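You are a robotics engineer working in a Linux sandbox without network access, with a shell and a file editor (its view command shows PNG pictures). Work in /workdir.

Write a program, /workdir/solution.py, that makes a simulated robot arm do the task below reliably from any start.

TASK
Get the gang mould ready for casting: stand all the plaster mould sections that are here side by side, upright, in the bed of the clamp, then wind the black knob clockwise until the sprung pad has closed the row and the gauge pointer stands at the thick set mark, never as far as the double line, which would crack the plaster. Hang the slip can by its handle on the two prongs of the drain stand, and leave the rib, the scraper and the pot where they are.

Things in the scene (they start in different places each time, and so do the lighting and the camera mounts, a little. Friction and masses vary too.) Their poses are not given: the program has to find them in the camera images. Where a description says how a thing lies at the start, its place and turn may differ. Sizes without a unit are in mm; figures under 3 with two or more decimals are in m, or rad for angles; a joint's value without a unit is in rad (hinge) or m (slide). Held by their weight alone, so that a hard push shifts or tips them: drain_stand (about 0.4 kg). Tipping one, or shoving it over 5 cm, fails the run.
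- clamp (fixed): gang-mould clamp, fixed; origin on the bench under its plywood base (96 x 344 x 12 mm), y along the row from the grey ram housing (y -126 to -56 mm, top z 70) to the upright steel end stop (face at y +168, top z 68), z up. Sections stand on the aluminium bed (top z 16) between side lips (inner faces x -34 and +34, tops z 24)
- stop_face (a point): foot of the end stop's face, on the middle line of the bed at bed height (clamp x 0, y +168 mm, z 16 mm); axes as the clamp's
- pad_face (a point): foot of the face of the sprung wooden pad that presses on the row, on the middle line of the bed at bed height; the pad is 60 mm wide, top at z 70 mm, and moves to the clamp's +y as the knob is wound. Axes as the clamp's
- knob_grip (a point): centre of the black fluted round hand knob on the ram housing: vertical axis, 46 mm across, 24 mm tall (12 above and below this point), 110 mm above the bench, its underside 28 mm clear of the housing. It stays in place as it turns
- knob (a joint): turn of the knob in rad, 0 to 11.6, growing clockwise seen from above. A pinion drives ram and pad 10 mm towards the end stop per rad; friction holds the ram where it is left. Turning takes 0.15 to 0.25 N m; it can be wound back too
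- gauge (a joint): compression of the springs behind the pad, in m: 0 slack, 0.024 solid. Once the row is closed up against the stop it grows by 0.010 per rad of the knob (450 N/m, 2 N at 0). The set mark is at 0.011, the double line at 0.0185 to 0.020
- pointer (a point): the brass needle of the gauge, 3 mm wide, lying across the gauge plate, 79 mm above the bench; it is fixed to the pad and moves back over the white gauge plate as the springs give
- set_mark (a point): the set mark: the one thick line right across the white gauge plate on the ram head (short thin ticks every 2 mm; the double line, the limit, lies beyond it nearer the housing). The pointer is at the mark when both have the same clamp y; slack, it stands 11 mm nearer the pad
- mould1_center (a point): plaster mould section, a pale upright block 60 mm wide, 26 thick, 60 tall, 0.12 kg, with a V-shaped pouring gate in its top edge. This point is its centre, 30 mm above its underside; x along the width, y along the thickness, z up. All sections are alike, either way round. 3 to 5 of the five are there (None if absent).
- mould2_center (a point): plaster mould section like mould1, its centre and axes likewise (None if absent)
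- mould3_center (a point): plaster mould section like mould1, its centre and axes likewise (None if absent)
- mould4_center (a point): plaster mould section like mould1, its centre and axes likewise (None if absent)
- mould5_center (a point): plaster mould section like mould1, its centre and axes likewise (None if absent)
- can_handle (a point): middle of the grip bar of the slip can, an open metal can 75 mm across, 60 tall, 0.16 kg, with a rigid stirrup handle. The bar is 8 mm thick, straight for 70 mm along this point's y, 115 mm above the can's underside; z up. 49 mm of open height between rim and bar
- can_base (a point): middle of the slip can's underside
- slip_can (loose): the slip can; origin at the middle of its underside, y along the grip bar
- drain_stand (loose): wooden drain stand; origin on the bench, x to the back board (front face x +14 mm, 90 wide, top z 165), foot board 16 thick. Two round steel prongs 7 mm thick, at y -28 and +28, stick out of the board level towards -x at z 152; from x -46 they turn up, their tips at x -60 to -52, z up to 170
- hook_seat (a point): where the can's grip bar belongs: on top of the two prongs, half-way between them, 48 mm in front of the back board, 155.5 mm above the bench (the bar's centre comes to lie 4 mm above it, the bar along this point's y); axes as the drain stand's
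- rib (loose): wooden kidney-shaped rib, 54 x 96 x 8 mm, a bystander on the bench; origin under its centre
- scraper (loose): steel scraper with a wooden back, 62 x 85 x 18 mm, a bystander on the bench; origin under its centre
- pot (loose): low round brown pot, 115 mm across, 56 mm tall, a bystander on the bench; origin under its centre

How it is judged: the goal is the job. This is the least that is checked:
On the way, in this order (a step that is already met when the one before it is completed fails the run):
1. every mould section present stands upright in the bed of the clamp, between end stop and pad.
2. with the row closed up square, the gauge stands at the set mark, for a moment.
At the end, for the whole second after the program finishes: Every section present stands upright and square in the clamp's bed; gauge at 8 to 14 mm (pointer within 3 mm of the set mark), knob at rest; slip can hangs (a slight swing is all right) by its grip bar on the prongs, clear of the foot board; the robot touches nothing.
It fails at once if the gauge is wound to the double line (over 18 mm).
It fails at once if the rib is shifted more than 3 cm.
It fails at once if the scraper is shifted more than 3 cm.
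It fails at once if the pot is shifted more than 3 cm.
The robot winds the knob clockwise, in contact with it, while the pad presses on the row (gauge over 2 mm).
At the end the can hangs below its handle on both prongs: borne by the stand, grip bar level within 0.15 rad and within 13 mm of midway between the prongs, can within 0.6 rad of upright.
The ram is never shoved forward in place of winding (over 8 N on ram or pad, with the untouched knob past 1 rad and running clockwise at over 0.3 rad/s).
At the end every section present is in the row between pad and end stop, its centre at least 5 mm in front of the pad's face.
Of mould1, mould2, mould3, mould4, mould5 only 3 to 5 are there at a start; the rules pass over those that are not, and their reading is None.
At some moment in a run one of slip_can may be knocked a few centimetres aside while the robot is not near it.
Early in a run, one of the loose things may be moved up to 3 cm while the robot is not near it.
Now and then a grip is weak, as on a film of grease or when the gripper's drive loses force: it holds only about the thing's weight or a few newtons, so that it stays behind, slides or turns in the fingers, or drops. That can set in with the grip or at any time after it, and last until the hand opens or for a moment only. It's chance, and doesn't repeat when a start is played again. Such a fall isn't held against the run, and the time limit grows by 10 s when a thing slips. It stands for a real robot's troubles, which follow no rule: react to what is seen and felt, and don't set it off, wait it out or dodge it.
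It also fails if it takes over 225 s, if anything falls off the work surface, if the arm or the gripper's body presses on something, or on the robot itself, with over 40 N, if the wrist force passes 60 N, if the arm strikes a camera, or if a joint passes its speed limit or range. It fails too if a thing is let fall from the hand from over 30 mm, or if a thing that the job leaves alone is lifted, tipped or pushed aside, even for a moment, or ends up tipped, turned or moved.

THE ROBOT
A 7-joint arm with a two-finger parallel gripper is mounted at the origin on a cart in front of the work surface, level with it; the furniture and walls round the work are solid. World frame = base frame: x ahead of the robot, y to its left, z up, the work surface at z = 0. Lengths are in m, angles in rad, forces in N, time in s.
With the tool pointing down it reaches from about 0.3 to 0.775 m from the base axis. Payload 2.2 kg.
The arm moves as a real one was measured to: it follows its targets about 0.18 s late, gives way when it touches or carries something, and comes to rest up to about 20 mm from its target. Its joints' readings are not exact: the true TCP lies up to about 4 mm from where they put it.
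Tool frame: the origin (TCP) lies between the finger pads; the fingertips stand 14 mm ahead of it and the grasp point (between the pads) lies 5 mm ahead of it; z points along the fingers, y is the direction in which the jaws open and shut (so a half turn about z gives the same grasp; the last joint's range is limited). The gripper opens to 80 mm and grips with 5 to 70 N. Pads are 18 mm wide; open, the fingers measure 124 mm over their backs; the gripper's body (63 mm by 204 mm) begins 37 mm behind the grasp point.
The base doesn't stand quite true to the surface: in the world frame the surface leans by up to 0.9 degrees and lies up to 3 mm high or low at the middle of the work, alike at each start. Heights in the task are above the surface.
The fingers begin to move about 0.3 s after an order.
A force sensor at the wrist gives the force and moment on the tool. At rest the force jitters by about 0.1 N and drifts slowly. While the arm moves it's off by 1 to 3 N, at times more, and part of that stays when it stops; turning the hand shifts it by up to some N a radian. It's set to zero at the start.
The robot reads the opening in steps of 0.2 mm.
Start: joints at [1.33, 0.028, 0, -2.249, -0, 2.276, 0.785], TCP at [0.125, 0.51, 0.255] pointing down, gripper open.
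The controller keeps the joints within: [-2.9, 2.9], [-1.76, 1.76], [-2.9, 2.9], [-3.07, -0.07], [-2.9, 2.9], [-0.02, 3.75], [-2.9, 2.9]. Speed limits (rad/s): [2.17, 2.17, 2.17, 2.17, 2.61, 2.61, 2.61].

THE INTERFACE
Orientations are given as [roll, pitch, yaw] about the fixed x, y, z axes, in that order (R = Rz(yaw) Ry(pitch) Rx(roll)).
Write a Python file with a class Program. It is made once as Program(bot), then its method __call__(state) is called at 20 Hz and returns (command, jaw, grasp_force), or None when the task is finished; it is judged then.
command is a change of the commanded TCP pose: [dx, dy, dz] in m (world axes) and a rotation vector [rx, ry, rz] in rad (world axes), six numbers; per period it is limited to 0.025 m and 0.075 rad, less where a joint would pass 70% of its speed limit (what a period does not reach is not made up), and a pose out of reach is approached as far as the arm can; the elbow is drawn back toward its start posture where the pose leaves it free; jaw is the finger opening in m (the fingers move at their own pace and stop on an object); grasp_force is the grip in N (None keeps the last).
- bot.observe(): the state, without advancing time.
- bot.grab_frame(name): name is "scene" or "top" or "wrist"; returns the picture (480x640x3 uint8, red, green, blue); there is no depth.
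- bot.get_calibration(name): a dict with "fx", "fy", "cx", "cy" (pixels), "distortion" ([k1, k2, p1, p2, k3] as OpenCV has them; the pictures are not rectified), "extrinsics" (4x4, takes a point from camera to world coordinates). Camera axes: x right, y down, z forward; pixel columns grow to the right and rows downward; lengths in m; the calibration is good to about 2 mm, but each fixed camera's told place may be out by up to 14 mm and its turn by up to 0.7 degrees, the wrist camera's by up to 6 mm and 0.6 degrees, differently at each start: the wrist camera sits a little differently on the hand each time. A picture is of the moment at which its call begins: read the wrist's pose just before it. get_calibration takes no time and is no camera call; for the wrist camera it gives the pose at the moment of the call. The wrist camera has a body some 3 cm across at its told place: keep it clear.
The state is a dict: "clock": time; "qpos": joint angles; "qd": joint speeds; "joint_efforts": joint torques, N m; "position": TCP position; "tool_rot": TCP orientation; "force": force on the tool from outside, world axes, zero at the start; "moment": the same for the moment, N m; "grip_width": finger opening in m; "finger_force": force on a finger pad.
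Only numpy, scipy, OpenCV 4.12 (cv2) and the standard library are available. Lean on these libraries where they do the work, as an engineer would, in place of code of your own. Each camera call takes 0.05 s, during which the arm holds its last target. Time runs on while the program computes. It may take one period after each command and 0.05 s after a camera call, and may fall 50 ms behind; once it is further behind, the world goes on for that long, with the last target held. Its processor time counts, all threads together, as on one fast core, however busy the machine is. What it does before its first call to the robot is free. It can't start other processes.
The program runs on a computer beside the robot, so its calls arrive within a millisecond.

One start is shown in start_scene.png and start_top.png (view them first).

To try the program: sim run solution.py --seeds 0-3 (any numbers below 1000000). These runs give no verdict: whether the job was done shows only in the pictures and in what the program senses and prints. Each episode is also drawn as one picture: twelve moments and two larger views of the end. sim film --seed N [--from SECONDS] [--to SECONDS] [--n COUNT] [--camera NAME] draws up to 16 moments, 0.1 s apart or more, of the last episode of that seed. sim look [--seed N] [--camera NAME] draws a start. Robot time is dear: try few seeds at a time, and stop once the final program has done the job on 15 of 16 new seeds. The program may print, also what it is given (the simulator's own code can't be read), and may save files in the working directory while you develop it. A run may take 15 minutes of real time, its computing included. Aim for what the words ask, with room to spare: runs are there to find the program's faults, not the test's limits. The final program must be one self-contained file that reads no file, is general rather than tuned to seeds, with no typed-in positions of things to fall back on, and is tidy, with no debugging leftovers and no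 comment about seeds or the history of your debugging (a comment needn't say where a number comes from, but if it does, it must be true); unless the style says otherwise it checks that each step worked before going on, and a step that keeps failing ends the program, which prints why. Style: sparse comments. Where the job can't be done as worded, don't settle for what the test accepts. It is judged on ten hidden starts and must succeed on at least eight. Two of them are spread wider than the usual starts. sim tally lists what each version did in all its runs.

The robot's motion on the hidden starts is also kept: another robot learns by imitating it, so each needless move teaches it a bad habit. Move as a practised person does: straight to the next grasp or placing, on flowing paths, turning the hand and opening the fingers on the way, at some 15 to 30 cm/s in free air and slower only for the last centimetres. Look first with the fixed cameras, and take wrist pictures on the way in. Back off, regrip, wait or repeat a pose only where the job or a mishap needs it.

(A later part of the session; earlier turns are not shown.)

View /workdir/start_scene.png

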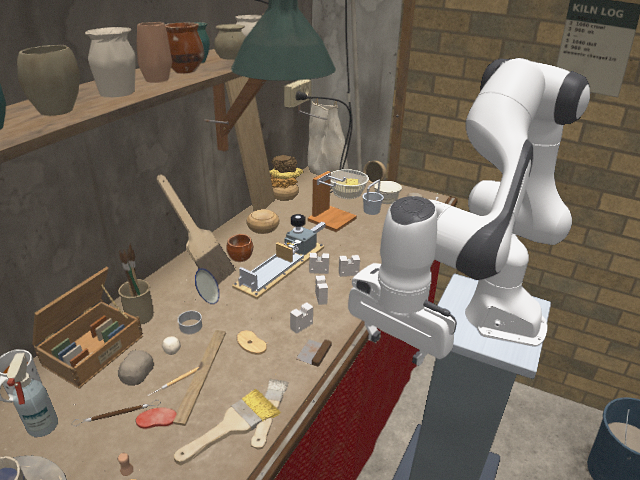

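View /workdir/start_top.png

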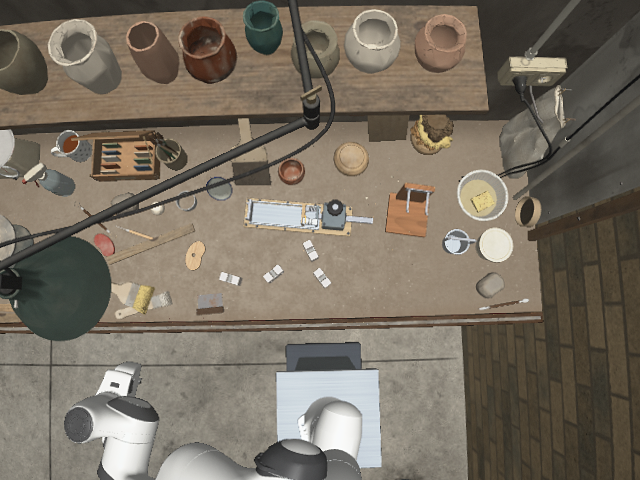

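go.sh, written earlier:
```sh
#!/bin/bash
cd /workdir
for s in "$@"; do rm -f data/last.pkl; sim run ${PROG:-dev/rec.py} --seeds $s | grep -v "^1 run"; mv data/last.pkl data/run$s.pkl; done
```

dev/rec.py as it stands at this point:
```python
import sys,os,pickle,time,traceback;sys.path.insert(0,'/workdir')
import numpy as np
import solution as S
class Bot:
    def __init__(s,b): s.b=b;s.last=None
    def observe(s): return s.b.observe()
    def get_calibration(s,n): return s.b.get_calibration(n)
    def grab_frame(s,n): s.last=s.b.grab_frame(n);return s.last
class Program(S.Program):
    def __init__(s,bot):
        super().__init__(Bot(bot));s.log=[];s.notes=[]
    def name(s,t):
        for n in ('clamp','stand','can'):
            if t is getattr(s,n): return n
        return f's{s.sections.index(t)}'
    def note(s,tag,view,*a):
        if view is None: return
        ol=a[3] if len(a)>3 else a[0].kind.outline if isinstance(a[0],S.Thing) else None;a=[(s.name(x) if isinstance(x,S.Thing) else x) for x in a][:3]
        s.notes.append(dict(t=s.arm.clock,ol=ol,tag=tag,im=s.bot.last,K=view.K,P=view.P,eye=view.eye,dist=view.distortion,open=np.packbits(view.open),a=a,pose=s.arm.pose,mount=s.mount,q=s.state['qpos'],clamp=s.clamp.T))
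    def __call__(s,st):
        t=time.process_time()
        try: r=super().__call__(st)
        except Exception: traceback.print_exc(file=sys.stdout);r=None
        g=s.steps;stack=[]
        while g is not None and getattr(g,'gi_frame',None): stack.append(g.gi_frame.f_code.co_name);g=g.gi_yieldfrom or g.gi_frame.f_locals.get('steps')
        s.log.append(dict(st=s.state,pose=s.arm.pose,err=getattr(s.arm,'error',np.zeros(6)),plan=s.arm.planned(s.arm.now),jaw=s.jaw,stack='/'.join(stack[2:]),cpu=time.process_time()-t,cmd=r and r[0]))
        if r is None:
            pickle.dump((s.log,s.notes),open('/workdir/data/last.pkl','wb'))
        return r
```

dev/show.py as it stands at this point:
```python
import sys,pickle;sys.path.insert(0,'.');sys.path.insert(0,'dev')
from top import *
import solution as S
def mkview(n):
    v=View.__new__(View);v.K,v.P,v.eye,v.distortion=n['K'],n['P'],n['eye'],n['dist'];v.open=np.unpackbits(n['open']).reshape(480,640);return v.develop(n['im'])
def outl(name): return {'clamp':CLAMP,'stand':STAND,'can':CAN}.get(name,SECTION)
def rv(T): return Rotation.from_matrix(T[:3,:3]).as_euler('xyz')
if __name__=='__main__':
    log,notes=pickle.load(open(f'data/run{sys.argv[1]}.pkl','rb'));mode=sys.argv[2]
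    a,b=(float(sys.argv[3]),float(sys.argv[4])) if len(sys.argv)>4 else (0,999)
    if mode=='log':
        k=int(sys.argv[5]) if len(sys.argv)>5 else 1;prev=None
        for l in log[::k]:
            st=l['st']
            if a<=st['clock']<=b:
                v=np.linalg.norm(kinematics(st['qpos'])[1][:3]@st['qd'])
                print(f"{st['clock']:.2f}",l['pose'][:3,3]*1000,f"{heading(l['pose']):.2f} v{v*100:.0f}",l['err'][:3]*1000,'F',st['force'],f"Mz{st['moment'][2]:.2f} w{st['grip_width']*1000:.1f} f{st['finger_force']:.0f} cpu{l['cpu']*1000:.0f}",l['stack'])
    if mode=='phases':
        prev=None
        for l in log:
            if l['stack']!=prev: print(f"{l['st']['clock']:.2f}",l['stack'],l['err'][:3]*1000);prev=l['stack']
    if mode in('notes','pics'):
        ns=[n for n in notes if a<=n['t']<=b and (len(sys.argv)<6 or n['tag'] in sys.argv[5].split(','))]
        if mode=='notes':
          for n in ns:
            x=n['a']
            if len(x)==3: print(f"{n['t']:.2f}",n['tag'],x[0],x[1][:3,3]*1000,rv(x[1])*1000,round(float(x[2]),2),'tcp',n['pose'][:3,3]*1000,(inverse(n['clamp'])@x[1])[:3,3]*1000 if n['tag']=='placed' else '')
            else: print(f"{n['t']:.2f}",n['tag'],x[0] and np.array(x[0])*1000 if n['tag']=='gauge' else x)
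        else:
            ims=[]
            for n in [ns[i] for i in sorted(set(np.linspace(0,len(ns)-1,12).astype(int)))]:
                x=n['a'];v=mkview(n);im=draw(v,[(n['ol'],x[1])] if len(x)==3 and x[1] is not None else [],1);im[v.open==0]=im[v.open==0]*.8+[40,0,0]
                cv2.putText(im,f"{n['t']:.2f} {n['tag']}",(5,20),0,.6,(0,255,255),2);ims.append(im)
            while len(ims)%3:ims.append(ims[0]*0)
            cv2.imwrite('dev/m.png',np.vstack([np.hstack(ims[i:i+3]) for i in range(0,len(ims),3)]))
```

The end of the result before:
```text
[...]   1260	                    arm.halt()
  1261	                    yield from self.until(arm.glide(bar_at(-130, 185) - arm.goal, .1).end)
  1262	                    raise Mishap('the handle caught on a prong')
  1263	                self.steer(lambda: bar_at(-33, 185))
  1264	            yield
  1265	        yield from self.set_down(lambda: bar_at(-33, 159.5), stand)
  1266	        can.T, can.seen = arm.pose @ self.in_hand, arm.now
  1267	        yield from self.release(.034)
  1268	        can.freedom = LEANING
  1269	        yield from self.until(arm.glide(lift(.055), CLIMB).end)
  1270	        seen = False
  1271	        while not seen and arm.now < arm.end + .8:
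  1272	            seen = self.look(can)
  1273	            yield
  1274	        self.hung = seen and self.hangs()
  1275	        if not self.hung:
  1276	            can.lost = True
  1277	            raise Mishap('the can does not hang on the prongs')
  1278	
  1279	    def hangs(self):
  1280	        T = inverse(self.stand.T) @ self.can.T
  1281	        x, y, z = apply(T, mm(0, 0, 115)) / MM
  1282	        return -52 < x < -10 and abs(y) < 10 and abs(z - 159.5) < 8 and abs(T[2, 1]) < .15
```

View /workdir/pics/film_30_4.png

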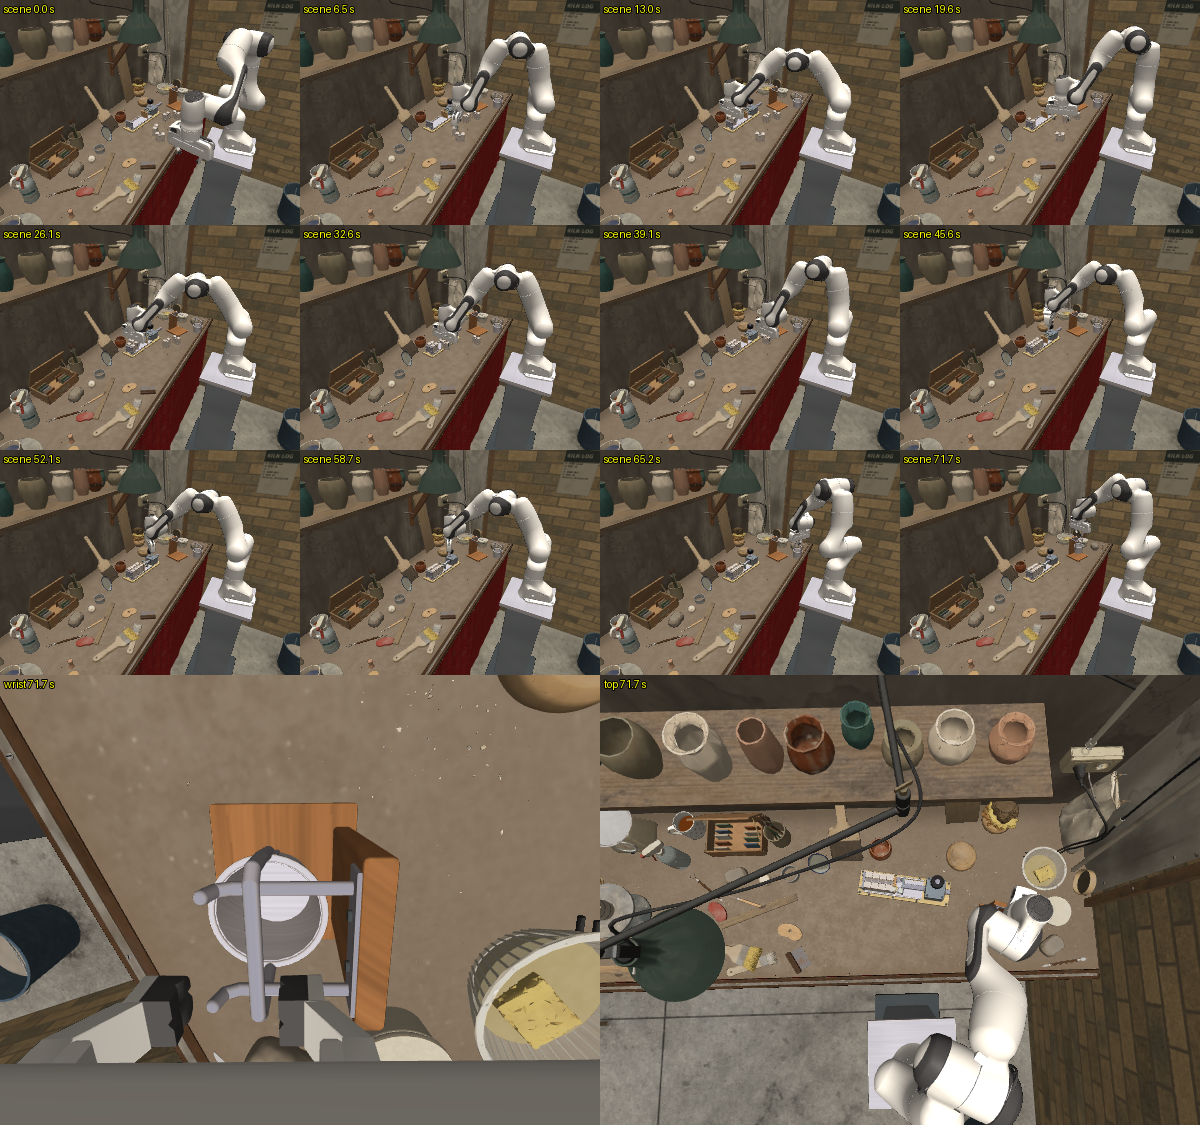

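```bash
cd /workdir && python3 - <<'E'
import re
s=open('dev/rec.py').read()
s=s.replace("            pickle.dump((s.log,s.notes),open('/workdir/data/last.pkl','wb'))","""            enc={}
            for n in s.notes:
                k=id(n['im'])
                if k not in enc: enc[k]=(n['im'],cv2.imencode('.jpg',n['im'],[cv2.IMWRITE_JPEG_QUALITY,95,cv2.IMWRITE_JPEG_SAMPLING_FACTOR,cv2.IMWRITE_JPEG_SAMPLING_FACTOR_444])[1])
                n['im']=enc[k][1];n['open']=zlib.compress(n['open'].tobytes(),1)
            pickle.dump((s.log,s.notes),open('/workdir/data/last.pkl','wb'))""").replace("import numpy as np","import numpy as np,cv2,zlib")
open('dev/rec.py','w').write(s)
s=open('dev/show.py').read()
s=s.replace("np.unpackbits(n['open'])","np.unpackbits(np.frombuffer(zlib.decompress(n['open']),np.uint8))").replace("v.develop(n['im'])","v.develop(cv2.imdecode(n['im'],1))").replace("import sys,pickle;","import sys,pickle,zlib;")
open('dev/show.py','w').write(s)
E
rm data/run4.pkl; dev/go.sh 4; ls -la data/run4.pkl; python3 dev/show.py 4 phases
```

```text
seed 4: ran (67.03 s, 0.68 s of it while the program computed)
  peaks (forces smoothed over 0.04 s; joint_speed as a share of its limit): {'wrist_N': 16.14, 'joint_speed': 0.61}
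  printed:
    51.1 s: the hand is held up
    51.8 s: the hand is held up
    54.9 s: the grip on the slip can is weak
    Done: 4 sections clamped, gauge at 10.5 mm, can hung
seed 4 drawn, picture: /workdir/pics/film_31_4.png
-rw-r--r-- 1 agent agent 13150977 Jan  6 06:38 data/run4.pkl
0.44  [-0.  0.  0.]
0.49 load_section/pick/fly [-0.  0.  0.]
3.89 load_section/pick/grip/until [-0.1  0.1  0.8]
4.24 load_section/pick/grip [ 0.1 -0.3  0.3]
4.54 load_section/place/fly [-0.1 -0.5  0.3]
6.09 load_section/place/until [-0.   0.1  0.6]
7.39 load_section/place/set_down [-0.6  0.3 -0. ]
8.54 load_section/place/look_from_above [ 0.6 -0.7  0.1]
8.79 load_section/place/release [-0.  -0.8 -1.1]
8.89 load_section/pick/fly [-0.1 -0.8 -1.1]
11.34 load_section/pick/grip/until [-0.2 -0.3  1.2]
11.69 load_section/pick/grip [0.4 0.2 0.8]
11.99 load_section/place/fly [-0.1  0.2  0.6]
13.54 load_section/place/until [0.4 0.3 1.1]
14.84 load_section/place/set_down [-0.1 -0.3  0.3]
16.14 load_section/place/look_from_above [ 0.3 -0.8 -0.4]
16.34 load_section/place/release [ 0.1 -1.2 -1.4]
16.49 load_section/pick/fly [ 0.  -1.3 -1.5]
19.04 load_section/pick/grip/until [-0.4 -1.1  0.1]
19.39 load_section/pick/grip [ 0.4 -0.2  0.8]
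19.69 load_section/place/fly [-0.3 -0.3  0.4]
21.49 load_section/place/until [1.  6.3 0.1]
22.79 load_section/place/set_down [-0.8 -0.4  0.1]
23.89 load_section/place/look_from_above [ 0.6 -0.4 -0. ]
24.04 load_section/place/release [-0.1 -0.7 -1.2]
24.24 load_section/pick/fly [-0.1 -1.  -1.7]
26.99 load_section/pick/grip/until [0.1 0.6 1.1]
27.34 load_section/pick/grip [0.5 0.1 0.8]
27.64 load_section/place/fly [-0.1 -0.1  0.6]
29.44 load_section/place/until [0.8 0.4 1.6]
30.74 load_section/place/set_down [-0.5  0.6  0.4]
32.04 load_section/place/look_from_above [ 0.3 -0.9 -0.4]
32.14 load_section/place/release [-0.1 -0.7 -1.1]
32.44 load_section/go_to_knob/fly [-0.4 -1.5 -2. ]
35.59 wind/grip/until [ 0.2 -1.   0.5]
35.94 wind/grip [ 0.3  1.1 -0.1]
36.34 wind/until [ 0.2 -0.1  0.1]
39.74 wind/release [-0.4  0.3 -0.2]
40.14 wind/until [-2.1 -1.2 -0.4]
44.29 wind/grip/until [0.5 0.6 0.7]
44.64 wind/grip [0.4 1.3 0.6]
45.04 wind/until [-0.1 -0.2  1.6]
47.74 wind/release [-0.2  0.2  1.2]
48.14 wind/check_gauge [-2.2 -0.9 -0.6]
49.19 hang_can/pick/fly [ 1.4  2.  -2.3]
51.14 let_go/release [-26.2 -35.5  -0.6]
52.49 hang_can/pick/fly [5.7 4.4 3.2]
54.04 hang_can/pick/grip/until [0.7 0.7 0.2]
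54.39 hang_can/pick/grip [ 0.4  0.2 -0.3]
54.89 hang_can/fly [-0.4 -0.2 -0.2]
54.94 let_go [-2.   0.7 -3.3]
54.99 let_go/release [-2.8  1.1 -4.7]
55.34 hang_can/search/fly [-2.1  0.6 -2.6]
55.99 hang_can/search/until [ 1.2 -0.2  7.6]
56.51 hang_can/pick/fly [-0.8  0.2 -4.1]
58.06 hang_can/pick/grip/until [-0.2  0.4  0.2]
58.41 hang_can/pick/grip [-0.2 -0.1 -0.3]
58.91 hang_can/fly [-0.3 -0.1 -0.2]
60.76 hang_can [-3.2 -4.3 -0.4]
62.41 hang_can/set_down [ 0.3 -0.   0.4]
64.41 hang_can/release [-0.7  1.4 -7.8]
64.76 hang_can/until [-0.8  1.3 -7.6]
65.41 hang_can [ 1.  -0.6 10.7]
65.46  [ 1.  -0.6 10.7]
```

```bash
cd /workdir && python3 dev/show.py 4 log 48.0 53 2; python3 dev/show.py 4 log 54.3 55.6 1; python3 - <<'E'
import pickle,sys,numpy as np
sys.path.insert(0,'.')
np.set_printoptions(precision=2,suppress=True,linewidth=200)
log,n=pickle.load(open('data/run4.pkl','rb'))
for l in log[::20]: print(round(l['st']['clock'],1),l['st']['qpos'],l['plan'])
E
```

```bash
cd /workdir && python3 dev/show.py 4 notes 0 17
```

```text
48.14 [ 632.4 -101.5  114.1] 0.46 v6 [-2.2 -0.9 -0.6] F [-0.9  2.8 -0.7] Mz-0.02 w51.8 f0 cpu25 wind/check_gauge
48.24 [ 636.1 -101.   117.6] 0.45 v3 [-5.9 -1.4 -4.1] F [0.3 2.5 0.6] Mz-0.01 w61.3 f0 cpu1 wind/check_gauge
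48.39 [ 636.6 -101.8  118.1] 0.45 v1 [-6.4 -0.6 -4.6] F [-0.2  2.6 -0.6] Mz-0.02 w76.0 f0 cpu13 wind/check_gauge
48.49 [ 637.  -102.3  120.5] 0.45 v4 [-6.8 -0.1 -5.5] F [ 0.8  2.3 -1.1] Mz-0.03 w79.4 f0 cpu2 wind/check_gauge
48.64 [ 636.6 -102.3  132.7] 0.46 v12 [-6.4 -0.1 -5.8] F [-0.2  2.8 -1.5] Mz-0.00 w79.9 f0 cpu13 wind/check_gauge
48.74 [ 634.8 -101.3  146.4] 0.46 v14 [-4.6 -1.1 -6. ] F [-0.3  1.9 -0.7] Mz-0.02 w79.9 f0 cpu3 wind/check_gauge
48.89 [630.6 -97.4 164.1] 0.46 v11 [-1.  -2.4 -4.9] F [0.5 1.7 1. ] Mz-0.01 w79.9 f0 cpu17 wind/check_gauge
48.99 [626.7 -89.8 169.8] 0.45 v10 [ 1.1 -2.1 -4.2] F [0.8 1.6 1. ] Mz-0.01 w79.9 f0 cpu2 wind/check_gauge
49.14 [621.4 -74.4 170.2] 0.44 v13 [ 1.8  2.2 -3. ] F [-0.   2.7  0.2] Mz-0.02 w79.9 f0 cpu25 wind/check_gauge
49.24 [619.4 -61.2 168.6] 0.43 v13 [ 0.9  1.6 -1.5] F [-0.3  3.1 -0.3] Mz-0.02 w79.9 f0 cpu2 hang_can/pick/fly
49.34 [618.1 -51.5 167.3] 0.43 v7 [ 0.3 -0.1 -0.1] F [ 0.   3.5 -0.2] Mz-0.01 w79.9 f0 cpu2 hang_can/pick/fly
49.44 [617.7 -48.1 166.8] 0.44 v1 [ 0.2 -1.2  0.4] F [0.1 3.1 0.3] Mz-0.01 w79.9 f0 cpu3 hang_can/pick/fly
49.54 [616.7 -49.9 167.9] 0.44 v5 [ 0.2 -0.6  0.5] F [ 1.4  2.9 -0.9] Mz-0.02 w77.9 f0 cpu3 hang_can/pick/fly
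49.64 [612.9 -56.7 171.9] 0.48 v12 [-0.8  0.7  1.6] F [ 1.3  2.6 -1.3] Mz-0.03 w69.2 f0 cpu2 hang_can/pick/fly
49.74 [603.9 -68.7 178.6] 0.55 v20 [-1.8  1.3  2.9] F [ 1.   3.6 -0.9] Mz-0.02 w59.2 f0 cpu4 hang_can/pick/fly
49.84 [589.2 -84.9 186.2] 0.65 v26 [-1.8  0.6  2.3] F [-0.9  2.4  0.3] Mz-0.01 w49.3 f0 cpu2 hang_can/pick/fly
49.94 [ 571.7 -103.1  192.4] 0.77 v26 [-1.5 -1.  -0.6] F [-0.1  1.3  0.6] Mz0.00 w44.7 f0 cpu3 hang_can/pick/fly
50.04 [ 554.9 -121.3  195.5] 0.88 v24 [-2.2 -2.9 -3.5] F [-1.   0.2  0.6] Mz0.01 w44.0 f0 cpu4 hang_can/pick/fly
50.14 [ 538.9 -139.   195.3] 1.00 v24 [-3.7 -5.3 -3.2] F [-0.7  0.3 -1.6] Mz0.01 w44.0 f0 cpu5 hang_can/pick/fly
50.24 [ 523.3 -156.2  193. ] 1.12 v24 [-5.6 -8.1 -1. ] F [-0.3  0.6 -0.8] Mz0.01 w44.0 f0 cpu2 hang_can/pick/fly
50.34 [ 508.  -173.7  191. ] 1.23 v23 [ -7.8 -10.7   1. ] F [-0.4  1.4 -1.4] Mz0.01 w44.0 f0 cpu2 hang_can/pick/fly
50.44 [ 492.8 -191.8  190.4] 1.34 v24 [-10.1 -12.6   1.6] F [ 0.7 -0.1 -0.9] Mz0.01 w44.0 f0 cpu2 hang_can/pick/fly
50.54 [ 476.9 -210.9  191. ] 1.45 v25 [-11.6 -13.6   1. ] F [ 1.3 -0.7  0.1] Mz0.02 w44.0 f0 cpu2 hang_can/pick/fly
50.64 [ 460.2 -230.4  192.1] 1.56 v26 [-12.5 -14.2  -0.1] F [ 1.4 -0.1 -1.2] Mz0.02 w44.0 f0 cpu2 hang_can/pick/fly
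50.74 [ 443.2 -249.5  193. ] 1.66 v25 [-12.9 -15.2  -0.9] F [ 0.7 -1.4  0. ] Mz0.01 w44.0 f0 cpu2 hang_can/pick/fly
50.84 [ 426.2 -268.   193.4] 1.77 v25 [-13.4 -16.8  -1.3] F [ 1.3 -0.7  0.1] Mz0.01 w44.0 f0 cpu2 hang_can/pick/fly
50.94 [ 409.4 -286.   193.3] 1.87 v25 [-14.1 -18.8  -1.3] F [ 1.6 -0.9 -0.1] Mz0.01 w44.0 f0 cpu3 hang_can/pick/fly
51.04 [ 392.7 -303.7  193.1] 1.97 v24 [-14.9 -21.2  -1. ] F [ 2.9 -1.6  0.4] Mz-0.00 w44.0 f0 cpu3 hang_can/pick/fly
51.19 [ 368.1 -329.9  192.5] 2.12 v23 [-19.8 -28.8  -0.5] F [ 2.2 -0.8 -0.7] Mz0.06 w44.0 f0 cpu1 let_go/release
51.29 [ 354.5 -344.1  192.3] 2.19 v18 [-11.8 -21.1  -0.3] F [ 2.1 -0.4 -0.2] Mz-0.01 w44.0 f0 cpu1 let_go/release
51.39 [ 341.2 -357.4  192.4] 2.28 v20 [ -6.1 -16.6  -0.4] F [ 3.6 -0.   0.6] Mz-0.00 w44.0 f0 cpu1 let_go/release
51.49 [ 326.1 -371.3  192.5] 2.37 v21 [  1.5 -11.2  -0.5] F [ 2.8 -0.9  0.4] Mz-0.01 w44.0 f0 cpu1 let_go/release
51.59 [ 311.4 -386.6  192.9] 2.47 v21 [12.6 -0.1 -0.9] F [ 3.1 -1.5  0.3] Mz0.02 w44.0 f0 cpu1 let_go/release
51.69 [ 300.2 -399.4  192.1] 2.53 v11 [23.4 12.3 -0.1] F [ 1.6 -2.4 -0.6] Mz0.00 w44.0 f0 cpu2 let_go/release
51.79 [ 298.3 -402.3  190.5] 2.56 v4 [25.4 15.3  1.6] F [ 2.1 -2.6  0.3] Mz-0.02 w44.0 f0 cpu29 let_go/release
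51.89 [ 304.4 -398.7  189.5] 2.59 v8 [19.2 11.6  2.6] F [ 3.5 -0.8  0.5] Mz0.01 w44.0 f0 cpu1 let_go/release
51.99 [ 309.6 -395.6  189.1] 2.61 v4 [14.   8.5  2.9] F [ 4.3 -0.4 -0.2] Mz-0.01 w44.0 f0 cpu1 let_go/release
52.09 [ 311.6 -395.   189. ] 2.61 v1 [12.1  7.9  3. ] F [ 3.7 -1.2 -0.1] Mz-0.02 w44.0 f0 cpu2 let_go/release
52.19 [ 312.9 -394.7  189. ] 2.61 v2 [10.7  7.7  3.1] F [ 3.6 -1.3 -0.2] Mz-0.02 w44.0 f0 cpu1 let_go/release
52.29 [ 315.  -393.6  188.9] 2.62 v3 [8.6 6.5 3.1] F [ 3.5 -1.5  0.3] Mz-0.03 w44.0 f0 cpu2 let_go/release
52.39 [ 317.  -392.2  188.9] 2.62 v2 [6.7 5.2 3.2] F [ 3.6 -1.3 -0.1] Mz-0.03 w44.0 f0 cpu1 let_go/release
52.54 [ 318.1 -391.3  188.8] 2.62 v0 [5.5 4.3 3.2] F [ 3.6 -1.2 -0.3] Mz-0.02 w44.0 f0 cpu1 hang_can/pick/fly
52.64 [ 318.7 -391.1  188.9] 2.62 v2 [5.  4.  3.1] F [ 3.2 -1.6 -0.4] Mz-0.03 w44.0 f0 cpu2 hang_can/pick/fly
52.79 [ 322.7 -388.7  189.4] 2.62 v4 [1.  1.6 2.5] F [ 3.6 -1.3  0.2] Mz-0.03 w44.0 f0 cpu1 hang_can/pick/fly
52.89 [ 325.1 -386.8  189.4] 2.61 v2 [-0.9 -0.2  1.4] F [ 3.8 -0.7 -0.1] Mz-0.02 w44.0 f0 cpu1 hang_can/pick/fly
54.34 [ 330.9 -386.7  125.6] 2.57 v0 [ 0.6  0.3 -0.3] F [ 3.3 -1.  -0. ] Mz-0.01 w44.0 f0 cpu1 hang_can/pick/grip/until
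54.39 [ 331.  -386.6  125.6] 2.57 v0 [ 0.4  0.2 -0.3] F [ 3.3 -1.2  0. ] Mz-0.00 w41.8 f0 cpu2 hang_can/pick/grip
54.44 [ 331.2 -386.4  125.5] 2.57 v0 [ 0.3  0.1 -0.3] F [ 3.3 -1.1  0.1] Mz-0.01 w37.9 f0 cpu3 hang_can/pick/grip
54.49 [ 331.3 -386.3  125.5] 2.57 v0 [ 0.1  0.  -0.3] F [ 3.3 -1.2 -0.1] Mz-0.01 w33.1 f0 cpu2 hang_can/pick/grip
54.54 [ 331.4 -386.2  125.5] 2.57 v0 [ 0.  -0.  -0.3] F [ 3.2 -1.1 -0.2] Mz-0.02 w28.4 f0 cpu3 hang_can/pick/grip
54.59 [ 331.6 -386.1  125.6] 2.57 v0 [-0.2 -0.1 -0.3] F [ 3.3 -1.2 -0.2] Mz-0.03 w23.4 f0 cpu3 hang_can/pick/grip
54.64 [ 331.7 -386.   125.6] 2.56 v1 [-0.4 -0.2 -0.3] F [ 3.1 -1.   0. ] Mz-0.01 w18.4 f0 cpu2 hang_can/pick/grip
54.69 [ 331.9 -385.9  125.6] 2.56 v0 [-0.5 -0.3 -0.3] F [ 3.2 -0.6  0.1] Mz-0.02 w13.4 f0 cpu1 hang_can/pick/grip
54.74 [ 331.9 -386.   125.6] 2.56 v1 [-0.6 -0.3 -0.3] F [ 2.9 -0.9  0.6] Mz-0.01 w8.4 f0 cpu2 hang_can/pick/grip
54.79 [ 331.8 -386.   125.5] 2.56 v0 [-0.5 -0.2 -0.3] F [ 3.3 -1.  -0.8] Mz0.00 w6.1 f40 cpu1 hang_can/pick/grip
54.89 [ 331.8 -386.1  125.5] 2.56 v0 [-0.4 -0.2 -0.2] F [ 2.7 -0.8  1. ] Mz0.00 w6.1 f40 cpu31 hang_can/fly
54.94 [ 333.3 -387.2  127.8] 2.56 v9 [-2.   0.7 -3.3] F [ 4.5 -2.1  4. ] Mz-0.04 w3.4 f1 cpu5 let_go
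54.99 [ 334.1 -387.5  129.7] 2.56 v1 [-2.8  1.1 -4.7] F [ 3.7 -1.   1.6] Mz-0.01 w1.1 f0 cpu1 let_go/release
55.04 [ 333.9 -387.2  129.2] 2.56 v2 [-2.6  0.9 -4.2] F [ 3.7 -0.9 -0.2] Mz-0.02 w0.5 f0 cpu2 let_go/release
55.09 [ 333.5 -387.   128.8] 2.56 v1 [-2.2  0.7 -3.6] F [ 4.9 -1.4  4.4] Mz0.00 w0.5 f2 cpu1 let_go/release
55.14 [ 333.6 -387.   128.8] 2.56 v0 [-2.2  0.8 -3.5] F [ 4.  -0.9  3.2] Mz-0.02 w0.5 f2 cpu1 let_go/release
55.19 [ 333.7 -386.9  128.8] 2.56 v0 [-2.3  0.7 -3.3] F [ 3.9 -1.9  2.7] Mz-0.02 w0.5 f2 cpu1 let_go/release
55.24 [ 333.7 -386.9  128.8] 2.56 v0 [-2.3  0.8 -3. ] F [ 3.6 -1.8  2.9] Mz-0.02 w0.5 f2 cpu1 let_go/release
55.29 [ 333.7 -386.9  128.9] 2.56 v0 [-2.2  0.9 -2.8] F [ 4.  -1.7  2.9] Mz-0.02 w0.5 f1 cpu3 let_go/release
55.34 [ 333.7 -386.5  128.9] 2.56 v2 [-2.1  0.6 -2.6] F [ 3.7 -0.5  3.9] Mz-0.01 w2.7 f2 cpu13 hang_can/search/fly
55.39 [ 333.8 -385.6  128.8] 2.56 v2 [-2.2 -0.3 -2.4] F [ 3.4 -0.5  2.6] Mz-0.02 w6.6 f1 cpu5 hang_can/search/fly
55.44 [ 334.1 -384.7  128.8] 2.56 v2 [-2.5 -1.2 -2.4] F [ 3.8 -0.4  2.3] Mz-0.01 w11.3 f1 cpu3 hang_can/search/fly
55.49 [ 334.4 -384.3  128.8] 2.56 v1 [-2.8 -1.6 -2.3] F [ 3.8 -0.   3.5] Mz-0.01 w16.1 f2 cpu4 hang_can/search/fly
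55.54 [ 334.5 -384.2  128.8] 2.56 v0 [-2.9 -1.7 -2.3] F [ 3.8 -0.1  3.4] Mz-0.01 w21.1 f2 cpu4 hang_can/search/fly
55.59 [ 334.5 -384.5  129. ] 2.55 v1 [-2.8 -1.4 -2.5] F [ 3.5 -0.1  1.5] Mz-0.01 w26.1 f1 cpu2 hang_can/search/fly
0.4 [ 1.33  0.03  0.   -2.25 -0.    2.28  0.79] [0.12 0.51 0.25 1.36 0.01 0.02]
1.4 [ 1.2  -0.08 -0.1  -2.49 -0.02  2.41  0.87] [0.26 0.36 0.2  0.88 0.01 0.01]
2.5 [ 0.81  0.04 -0.32 -2.59  0.01  2.63  0.88] [0.44 0.15 0.13 0.25 0.   0.  ]
3.7 [ 0.49  0.39 -0.22 -2.41  0.21  2.79  0.73] [0.48 0.11 0.04 0.16 0.   0.  ]
4.9 [ 0.43  0.42 -0.17 -2.4   0.18  2.82  0.74] [0.48 0.12 0.07 0.26 0.   0.  ]
6.1 [ 0.24  0.43  0.02 -2.21 -0.04  2.65 -0.09] [ 0.54  0.15  0.08  1.38  0.   -0.  ]
7.4 [ 0.18  0.66  0.03 -1.81 -0.07  2.47 -0.33] [ 0.65  0.13  0.08  1.4   0.   -0.  ]
8.6 [ 0.19  0.73  0.02 -1.72 -0.06  2.46 -0.34] [ 0.65  0.14  0.06  1.4   0.   -0.  ]
9.6 [ 0.2   0.55  0.03 -1.89 -0.05  2.44 -0.39] [ 0.54  0.15  0.11  1.62  0.   -0.  ]
10.8 [ 0.27  0.18  0.11 -2.57 -0.07  2.75 -0.63] [ 0.41  0.17  0.07  1.88  0.   -0.  ]
11.9 [ 0.33  0.35  0.05 -2.54 -0.1   2.9  -0.61] [ 0.41  0.17  0.04  1.88  0.   -0.  ]
13.1 [ 0.3   0.38 -0.03 -2.32 -0.    2.7  -0.46] [ 0.54  0.12  0.08  1.4   0.   -0.  ]
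14.4 [ 0.26  0.5  -0.06 -2.08  0.02  2.58 -0.39] [ 0.62  0.11  0.09  1.4   0.01 -0.  ]
15.6 [ 0.21  0.67 -0.05 -1.79  0.02  2.46 -0.43] [ 0.65  0.11  0.07  1.4   0.01 -0.01]
16.7 [ 0.22  0.71 -0.05 -1.77  0.01  2.48 -0.42] [ 0.65  0.11  0.09  1.43  0.01 -0.01]
17.8 [-0.08  0.31  0.07 -2.3  -0.06  2.62 -1.49] [ 0.49 -0.04  0.11  2.62  0.   -0.  ]
19.0 [-0.19  0.36  0.05 -2.46 -0.09  2.82 -2.  ] [ 0.47 -0.06  0.05  2.75  0.   -0.  ]
20.2 [-0.19  0.37  0.05 -2.46 -0.08  2.84 -2.01] [ 0.48 -0.05  0.08  2.61  0.   -0.  ]
21.4 [ 0.21  0.39 -0.09 -2.31  0.04  2.7  -0.77] [ 0.53  0.09  0.08  1.43  0.01 -0.01]
22.7 [ 0.23  0.59 -0.1  -1.93  0.06  2.53 -0.49] [ 0.64  0.08  0.08  1.4   0.01 -0.01]
23.9 [ 0.21  0.69 -0.08 -1.81  0.05  2.5  -0.49] [ 0.64  0.08  0.06  1.4   0.01 -0.01]
24.9 [ 0.18  0.55 -0.08 -1.92  0.03  2.47 -0.48] [ 0.57  0.02  0.11  1.33  0.01 -0.  ]
26.0 [-0.1   0.13 -0.17 -2.59  0.03  2.72 -0.67] [ 0.42 -0.13  0.11  1.17  0.    0.  ]
27.2 [-0.19  0.34 -0.09 -2.57  0.09  2.9  -0.74] [ 0.42 -0.13  0.05  1.18  0.   -0.  ]
28.4 [-0.18  0.25 -0.08 -2.57  0.04  2.82 -0.69] [ 0.45 -0.07  0.08  1.25  0.   -0.  ]
29.6 [ 0.12  0.4   0.   -2.28 -0.05  2.69 -0.42] [ 0.53  0.06  0.08  1.4   0.01 -0.01]
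30.9 [ 0.08  0.61  0.   -1.89 -0.05  2.5  -0.47] [ 0.64  0.05  0.08  1.4   0.01 -0.01]
32.1 [ 0.08  0.67  0.   -1.85 -0.04  2.52 -0.47] [ 0.64  0.05  0.06  1.4   0.01 -0.01]
33.3 [ 0.01  0.55  0.04 -1.88 -0.05  2.44 -0.84] [ 0.64  0.    0.15  2.05  0.01 -0.01]
34.5 [-0.28  0.5   0.17 -1.89 -0.14  2.38 -2.25] [ 0.63 -0.1   0.15  3.29  0.   -0.  ]
35.7 [-0.3   0.56  0.14 -1.87 -0.15  2.43 -2.58] [ 0.63 -0.1   0.11  3.34  0.    0.  ]
36.7 [-0.26  0.56  0.11 -1.87 -0.11  2.43 -2.6 ] [ 0.63 -0.1   0.11  3.08  0.    0.  ]
37.7 [-0.06  0.56 -0.11 -1.88  0.07  2.44 -1.54] [ 0.63 -0.1   0.11  1.78  0.    0.  ]
38.7 [ 0.09  0.58 -0.26 -1.87  0.19  2.43 -0.32] [ 0.63 -0.1   0.11  0.48  0.    0.  ]
39.7 [ 0.17  0.6  -0.35 -1.86  0.26  2.41  0.87] [ 0.63 -0.1   0.11 -0.44  0.    0.  ]
40.9 [ 0.03  0.57 -0.21 -1.87  0.15  2.43  0.7 ] [ 0.63 -0.1   0.11  0.15  0.    0.  ]
42.2 [-0.21  0.56  0.05 -1.87 -0.06  2.44 -0.46] [ 0.63 -0.1   0.11  1.45  0.    0.  ]
43.4 [-0.36  0.57  0.21 -1.87 -0.2   2.42 -1.67] [ 0.63 -0.1   0.11  2.75  0.    0.  ]
44.6 [-0.42  0.58  0.28 -1.87 -0.25  2.42 -2.52] [ 0.63 -0.1   0.11  3.34  0.    0.  ]
45.6 [-0.32  0.57  0.17 -1.87 -0.16  2.43 -2.46] [ 0.63 -0.1   0.11  2.88  0.    0.  ]
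46.6 [-0.09  0.56 -0.08 -1.88  0.05  2.45 -1.33] [ 0.63 -0.1   0.11  1.58  0.    0.  ]
47.6 [ 0.07  0.58 -0.24 -1.87  0.17  2.43 -0.12] [ 0.63 -0.1   0.11  0.47  0.    0.  ]
48.7 [ 0.05  0.52 -0.22 -1.86  0.14  2.37  0.11] [ 0.63 -0.08  0.17  0.45  0.    0.  ]
49.8 [-0.    0.33 -0.15 -2.04  0.05  2.36 -0.02] [ 0.54 -0.14  0.19  1.01  0.    0.  ]
50.8 [-0.38  0.08 -0.18 -2.37  0.    2.45 -1.52] [ 0.36 -0.34  0.19  2.31  0.    0.  ]
51.9 [-0.66  0.09 -0.25 -2.37 -0.    2.46 -2.7 ] [ 0.32 -0.39  0.19  2.62  0.    0.  ]
53.0 [-0.7   0.1  -0.17 -2.36  0.    2.47 -2.65] [ 0.33 -0.39  0.17  2.54  0.    0.  ]
54.2 [-0.75  0.24 -0.11 -2.37  0.02  2.61 -2.64] [ 0.33 -0.39  0.13  2.57  0.   -0.  ]
55.3 [-0.77  0.23 -0.09 -2.37  0.02  2.62 -2.62] [ 0.33 -0.39  0.13  2.56  0.   -0.  ]
56.3 [-0.77  0.15 -0.07 -2.22 -0.01  2.37 -2.58] [ 0.36 -0.41  0.21  2.56  0.   -0.  ]
57.7 [-0.82  0.18 -0.07 -2.36 -0.01  2.54 -2.61] [ 0.32 -0.4   0.13  2.56  0.   -0.  ]
58.8 [-0.83  0.24 -0.05 -2.36  0.    2.61 -2.63] [ 0.32 -0.4   0.13  2.56  0.   -0.  ]
60.0 [-0.76  0.05 -0.02 -2.39 -0.01  2.45 -1.95] [ 0.37 -0.32  0.2   1.64  0.   -0.  ]
61.3 [-0.66  0.06  0.06 -2.4  -0.03  2.46 -1.01] [ 0.42 -0.29  0.19  1.22  0.    0.  ]
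62.5 [-0.63  0.23  0.05 -2.16 -0.05  2.4  -0.96] [ 0.48 -0.31  0.19  1.23  0.    0.  ]
63.7 [-0.61  0.28  0.04 -2.15 -0.05  2.44 -0.95] [ 0.48 -0.31  0.16  1.22 -0.    0.  ]
64.7 [-0.61  0.28  0.04 -2.16 -0.04  2.45 -0.96] [ 0.48 -0.31  0.16  1.22 -0.    0.  ]
```

```text
2.29 locate s0 [473.8 116.1  -0.1] [  -0.     0.  1737.7] 1.0 tcp [356.2 239.6 155.5] 
2.29 locate s2 [413.  171.6  -1.6] [ -0.   -0.  311.7] 0.85 tcp [356.2 239.6 155.5] 
2.54 locate s0 [475.4 114.   -1.8] [  -0.    -0.1 1734.6] 1.0 tcp [398.8 198.7 143.1] 
2.79 locate s0 [476.6 112.7  -2.4] [   0.    -0.1 1732.7] 0.75 tcp [434.9 157.6 127.3] 
3.04 locate s0 [476.9 112.3  -3.7] [   0.1   -0.1 1730.1] 0.88 tcp [465.6 123.8 114.5] 
3.29 locate s0 [477.5 112.6  -3.1] [   0.2   -0.  1734. ] 0.73 tcp [474.9 113.8  97.8] 
3.54 locate s0 [477.6 112.5  -3.6] [   0.4    0.1 1733. ] 0.72 tcp [476.  113.2  75.8] 
3.79 locate s0 [477.7 112.5  -4.2] [   0.6    0.2 1733.9] 0.62 tcp [476.9 112.   53.9] 
4.49 held s0 [ 0.2 -0.1 48.7] [-3141.6    -0.  -1570.8] 0.79 tcp [477.6 113.1  43.9] 
4.74 held s0 [ 0.1 -0.2 48.8] [ 3141.6    -0.  -1570.8] 0.82 tcp [477.8 113.1  43.9] 
4.99 held s0 [ 0.1 -0.3 48.8] [ 3141.6    -0.  -1570.8] 0.82 tcp [480.1 113.9  49.1] 
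5.24 held s0 [ 0.  -0.3 48.9] [ 3141.6    -0.  -1570.8] 0.79 tcp [483.9 117.9  73.1] 
5.49 held s0 [ 0.  -0.3 48.9] [ 3141.6    -0.  -1570.8] 0.71 tcp [495.3 123.9  84.4] 
5.74 held s0 [-0.  -0.4 48.9] [ 3141.6    -0.  -1570.8] 0.82 tcp [508.7 132.7  82. ] 
5.99 held s0 [ 0.1 -0.4 48.8] [ 3141.6    -0.  -1570.8] 0.76 tcp [522.7 140.6  81.9] 
5.99 locate clamp [627.4 -10.6  -3.4] [  -0.5   -0.3 -171.2] 0.84 tcp [522.7 140.6  81.9] 
5.99 gauge None
6.24 held s0 [ 0.1 -0.4 48.9] [ 3141.6    -0.  -1570.8] 0.79 tcp [534.4 148.   82.5] 
6.24 locate clamp [627.1 -10.    0.4] [  -1.1   -1.3 -168. ] 0.6 tcp [534.4 148.   82.5] 
6.24 gauge None
6.49 held s0 [ 0.1 -0.4 48.8] [ 3141.6    -0.  -1570.8] 0.82 tcp [541.9 150.1  82.3] 
6.49 locate clamp [627.3 -10.    0.3] [  -2.2   -2.  -168.1] 0.63 tcp [541.9 150.1  82.3] 
6.49 gauge None
6.74 held s0 [ 0.  -0.4 48.9] [ 3141.6    -0.  -1570.8] 0.82 tcp [558.2 148.4  81.9] 
6.74 locate clamp [627.3 -10.2  -0.7] [  -3.2   -2.5 -171.6] 0.67 tcp [558.2 148.4  81.9] 
6.74 gauge None
6.99 held s0 [ 0.1 -0.5 48.9] [ 3141.6    -0.  -1570.8] 0.82 tcp [588.1 142.5  79.8] 
6.99 locate clamp [627.9 -10.4  -1.4] [  -3.7   -2.8 -171.1] 0.76 tcp [588.1 142.5  79.8] 
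6.99 gauge None
7.24 held s0 [-0.  -0.5 49. ] [ 3141.6    -0.  -1570.8] 0.79 tcp [619.8 138.2  80. ] 
7.49 held s0 [ 0.  -0.5 49.1] [ 3141.6    -0.  -1570.8] 0.79 tcp [644.5 134.3  80.1] 
7.74 held s0 [-0.1 -0.6 49.1] [ 3141.6    -0.  -1570.8] 0.76 tcp [652.3 133.2  80.4] 
7.99 held s0 [-0.1 -0.6 49.1] [ 3141.6    -0.  -1570.8] 0.79 tcp [652.2 133.2  79.2] 
8.64 moved s1 [460.3 -54.   -0. ] [   0.    -0.  1190.5] 1.0 tcp [654.2 140.3  62.9] 
9.34 locate s0 [654.2 141.2  14.1] [   3.8    2.8 2972.2] 0.53 tcp [654.8 140.2  73.5] 
10.09 locate s2 [415.8 170.9  -3.2] [ -0.1  -0.3 312.9] 0.95 tcp [497.1 162.  113.7] 
10.34 locate s2 [414.1 170.8  -3.3] [ -0.1  -0.4 313.9] 0.85 tcp [440.8 168.2 116.3] 
10.59 locate s2 [413.3 170.8  -3.4] [ -0.2  -0.5 312.8] 0.73 tcp [415.4 170.4 111.6] 
10.84 locate s2 [413.2 170.7  -4.2] [ -0.4  -0.5 315.7] 0.73 tcp [412.9 171.1  97.2] 
11.09 locate s2 [413.4 170.5  -5.1] [ -0.6  -0.7 315.9] 0.62 tcp [415.  170.1  73.2] 
11.94 held s2 [ 0.3 -0.2 48.2] [3141.6    0.  1570.8] 0.84 tcp [413.4 170.6  42.2] 
12.19 held s2 [ 0.3 -0.3 48.3] [3141.6    0.  1570.8] 0.76 tcp [413.4 170.6  42.2] 
12.44 held s2 [ 0.3 -0.3 48.3] [3141.6    0.  1570.8] 0.76 tcp [415.7 170.9  47.5] 
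12.69 held s2 [ 0.2 -0.3 48.4] [3141.6    0.  1570.8] 0.76 tcp [424.  168.1  71.4] 
12.94 held s2 [ 0.2 -0.4 48.4] [3141.6    0.  1570.8] 0.76 tcp [463.  151.7  83. ] 
13.19 held s2 [ 0.3 -0.4 48.4] [3141.6    0.  1570.8] 0.76 tcp [511.3 132.8  78.2] 
13.44 held s2 [ 0.2 -0.4 48.4] [3141.6    0.  1570.8] 0.79 tcp [536.1 122.3  77.7] 
13.44 locate clamp [626.3 -10.7   2.2] [  -4.2   -3.5 -169.8] 0.57 tcp [536.1 122.3  77.7] 
13.44 gauge None
13.69 held s2 [ 0.1 -0.4 48.4] [3141.6    0.  1570.8] 0.79 tcp [539.  121.6  79.5] 
13.69 locate clamp [626.6 -10.7   1.6] [  -5.3   -4.  -170.4] 0.55 tcp [539.  121.6  79.5] 
13.69 gauge None
13.94 held s2 [ 0.1 -0.4 48.4] [3141.6    0.  1570.8] 0.79 tcp [540.3 121.2  80.5] 
13.94 locate clamp [626.9 -10.8   1.1] [  -6.7   -4.4 -170.5] 0.55 tcp [540.3 121.2  80.5] 
13.94 gauge None
14.19 held s2 [ 0.1 -0.4 48.5] [3141.6    0.  1570.8] 0.79 tcp [553.4 118.9  86.5] 
14.19 locate clamp [627.5 -10.8  -0.8] [  -7.2   -4.8 -171.4] 0.69 tcp [553.4 118.9  86.5] 
14.19 gauge None
14.44 held s2 [ 0.1 -0.4 48.6] [3141.6    0.  1570.8] 0.76 tcp [582.  116.   85.3] 
14.44 locate clamp [628.  -10.8  -1.1] [  -7.1   -5.1 -171. ] 0.71 tcp [582.  116.   85.3] 
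14.44 locate s0 [653.4 140.   14.2] [   3.9    2.7 2970.1] 0.7 tcp [582.  116.   85.3] 
14.44 gauge None
14.69 held s2 [ 0.1 -0.5 48.6] [-3141.6     0.   1570.8] 0.76 tcp [614.6 111.5  84.2] 
14.69 locate clamp [628.  -10.7  -1.5] [  -7.3   -5.4 -171.4] 0.73 tcp [614.6 111.5  84.2] 
14.69 gauge None
14.94 held s2 [-0.  -0.5 48.7] [-3141.6     0.   1570.8] 0.76 tcp [639.3 108.2  84.7] 
14.94 locate clamp [628.2 -10.6  -1.4] [  -7.4   -5.4 -170.7] 0.76 tcp [639.3 108.2  84.7] 
14.94 gauge None
15.19 held s2 [ 0.  -0.5 48.7] [-3141.6     0.   1570.8] 0.76 tcp [647.1 105.8  85.1] 
15.19 locate clamp [628.2 -10.5  -1.3] [  -7.5   -5.5 -170.5] 0.75 tcp [647.1 105.8  85.1] 
15.19 gauge None
15.44 held s2 [ 0.  -0.5 48.7] [-3141.6     0.   1570.8] 0.76 tcp [646.8 106.5  83.9] 
15.44 locate clamp [628.  -10.6  -1.3] [  -7.5   -5.6 -171. ] 0.75 tcp [646.8 106.5  83.9] 
15.44 gauge None
15.69 held s2 [-0.  -0.5 48.7] [-3141.6     0.   1570.8] 0.76 tcp [647.1 108.2  76.5] 
15.69 locate clamp [628.  -10.5  -1.3] [  -7.6   -5.7 -171.7] 0.74 tcp [647.1 108.2  76.5] 
15.69 gauge None
16.94 locate s2 [649.1 112.1  14.4] [  -7.7   -5.7 -174.2] 0.56 tcp [650.7 111.2  72.8]
```

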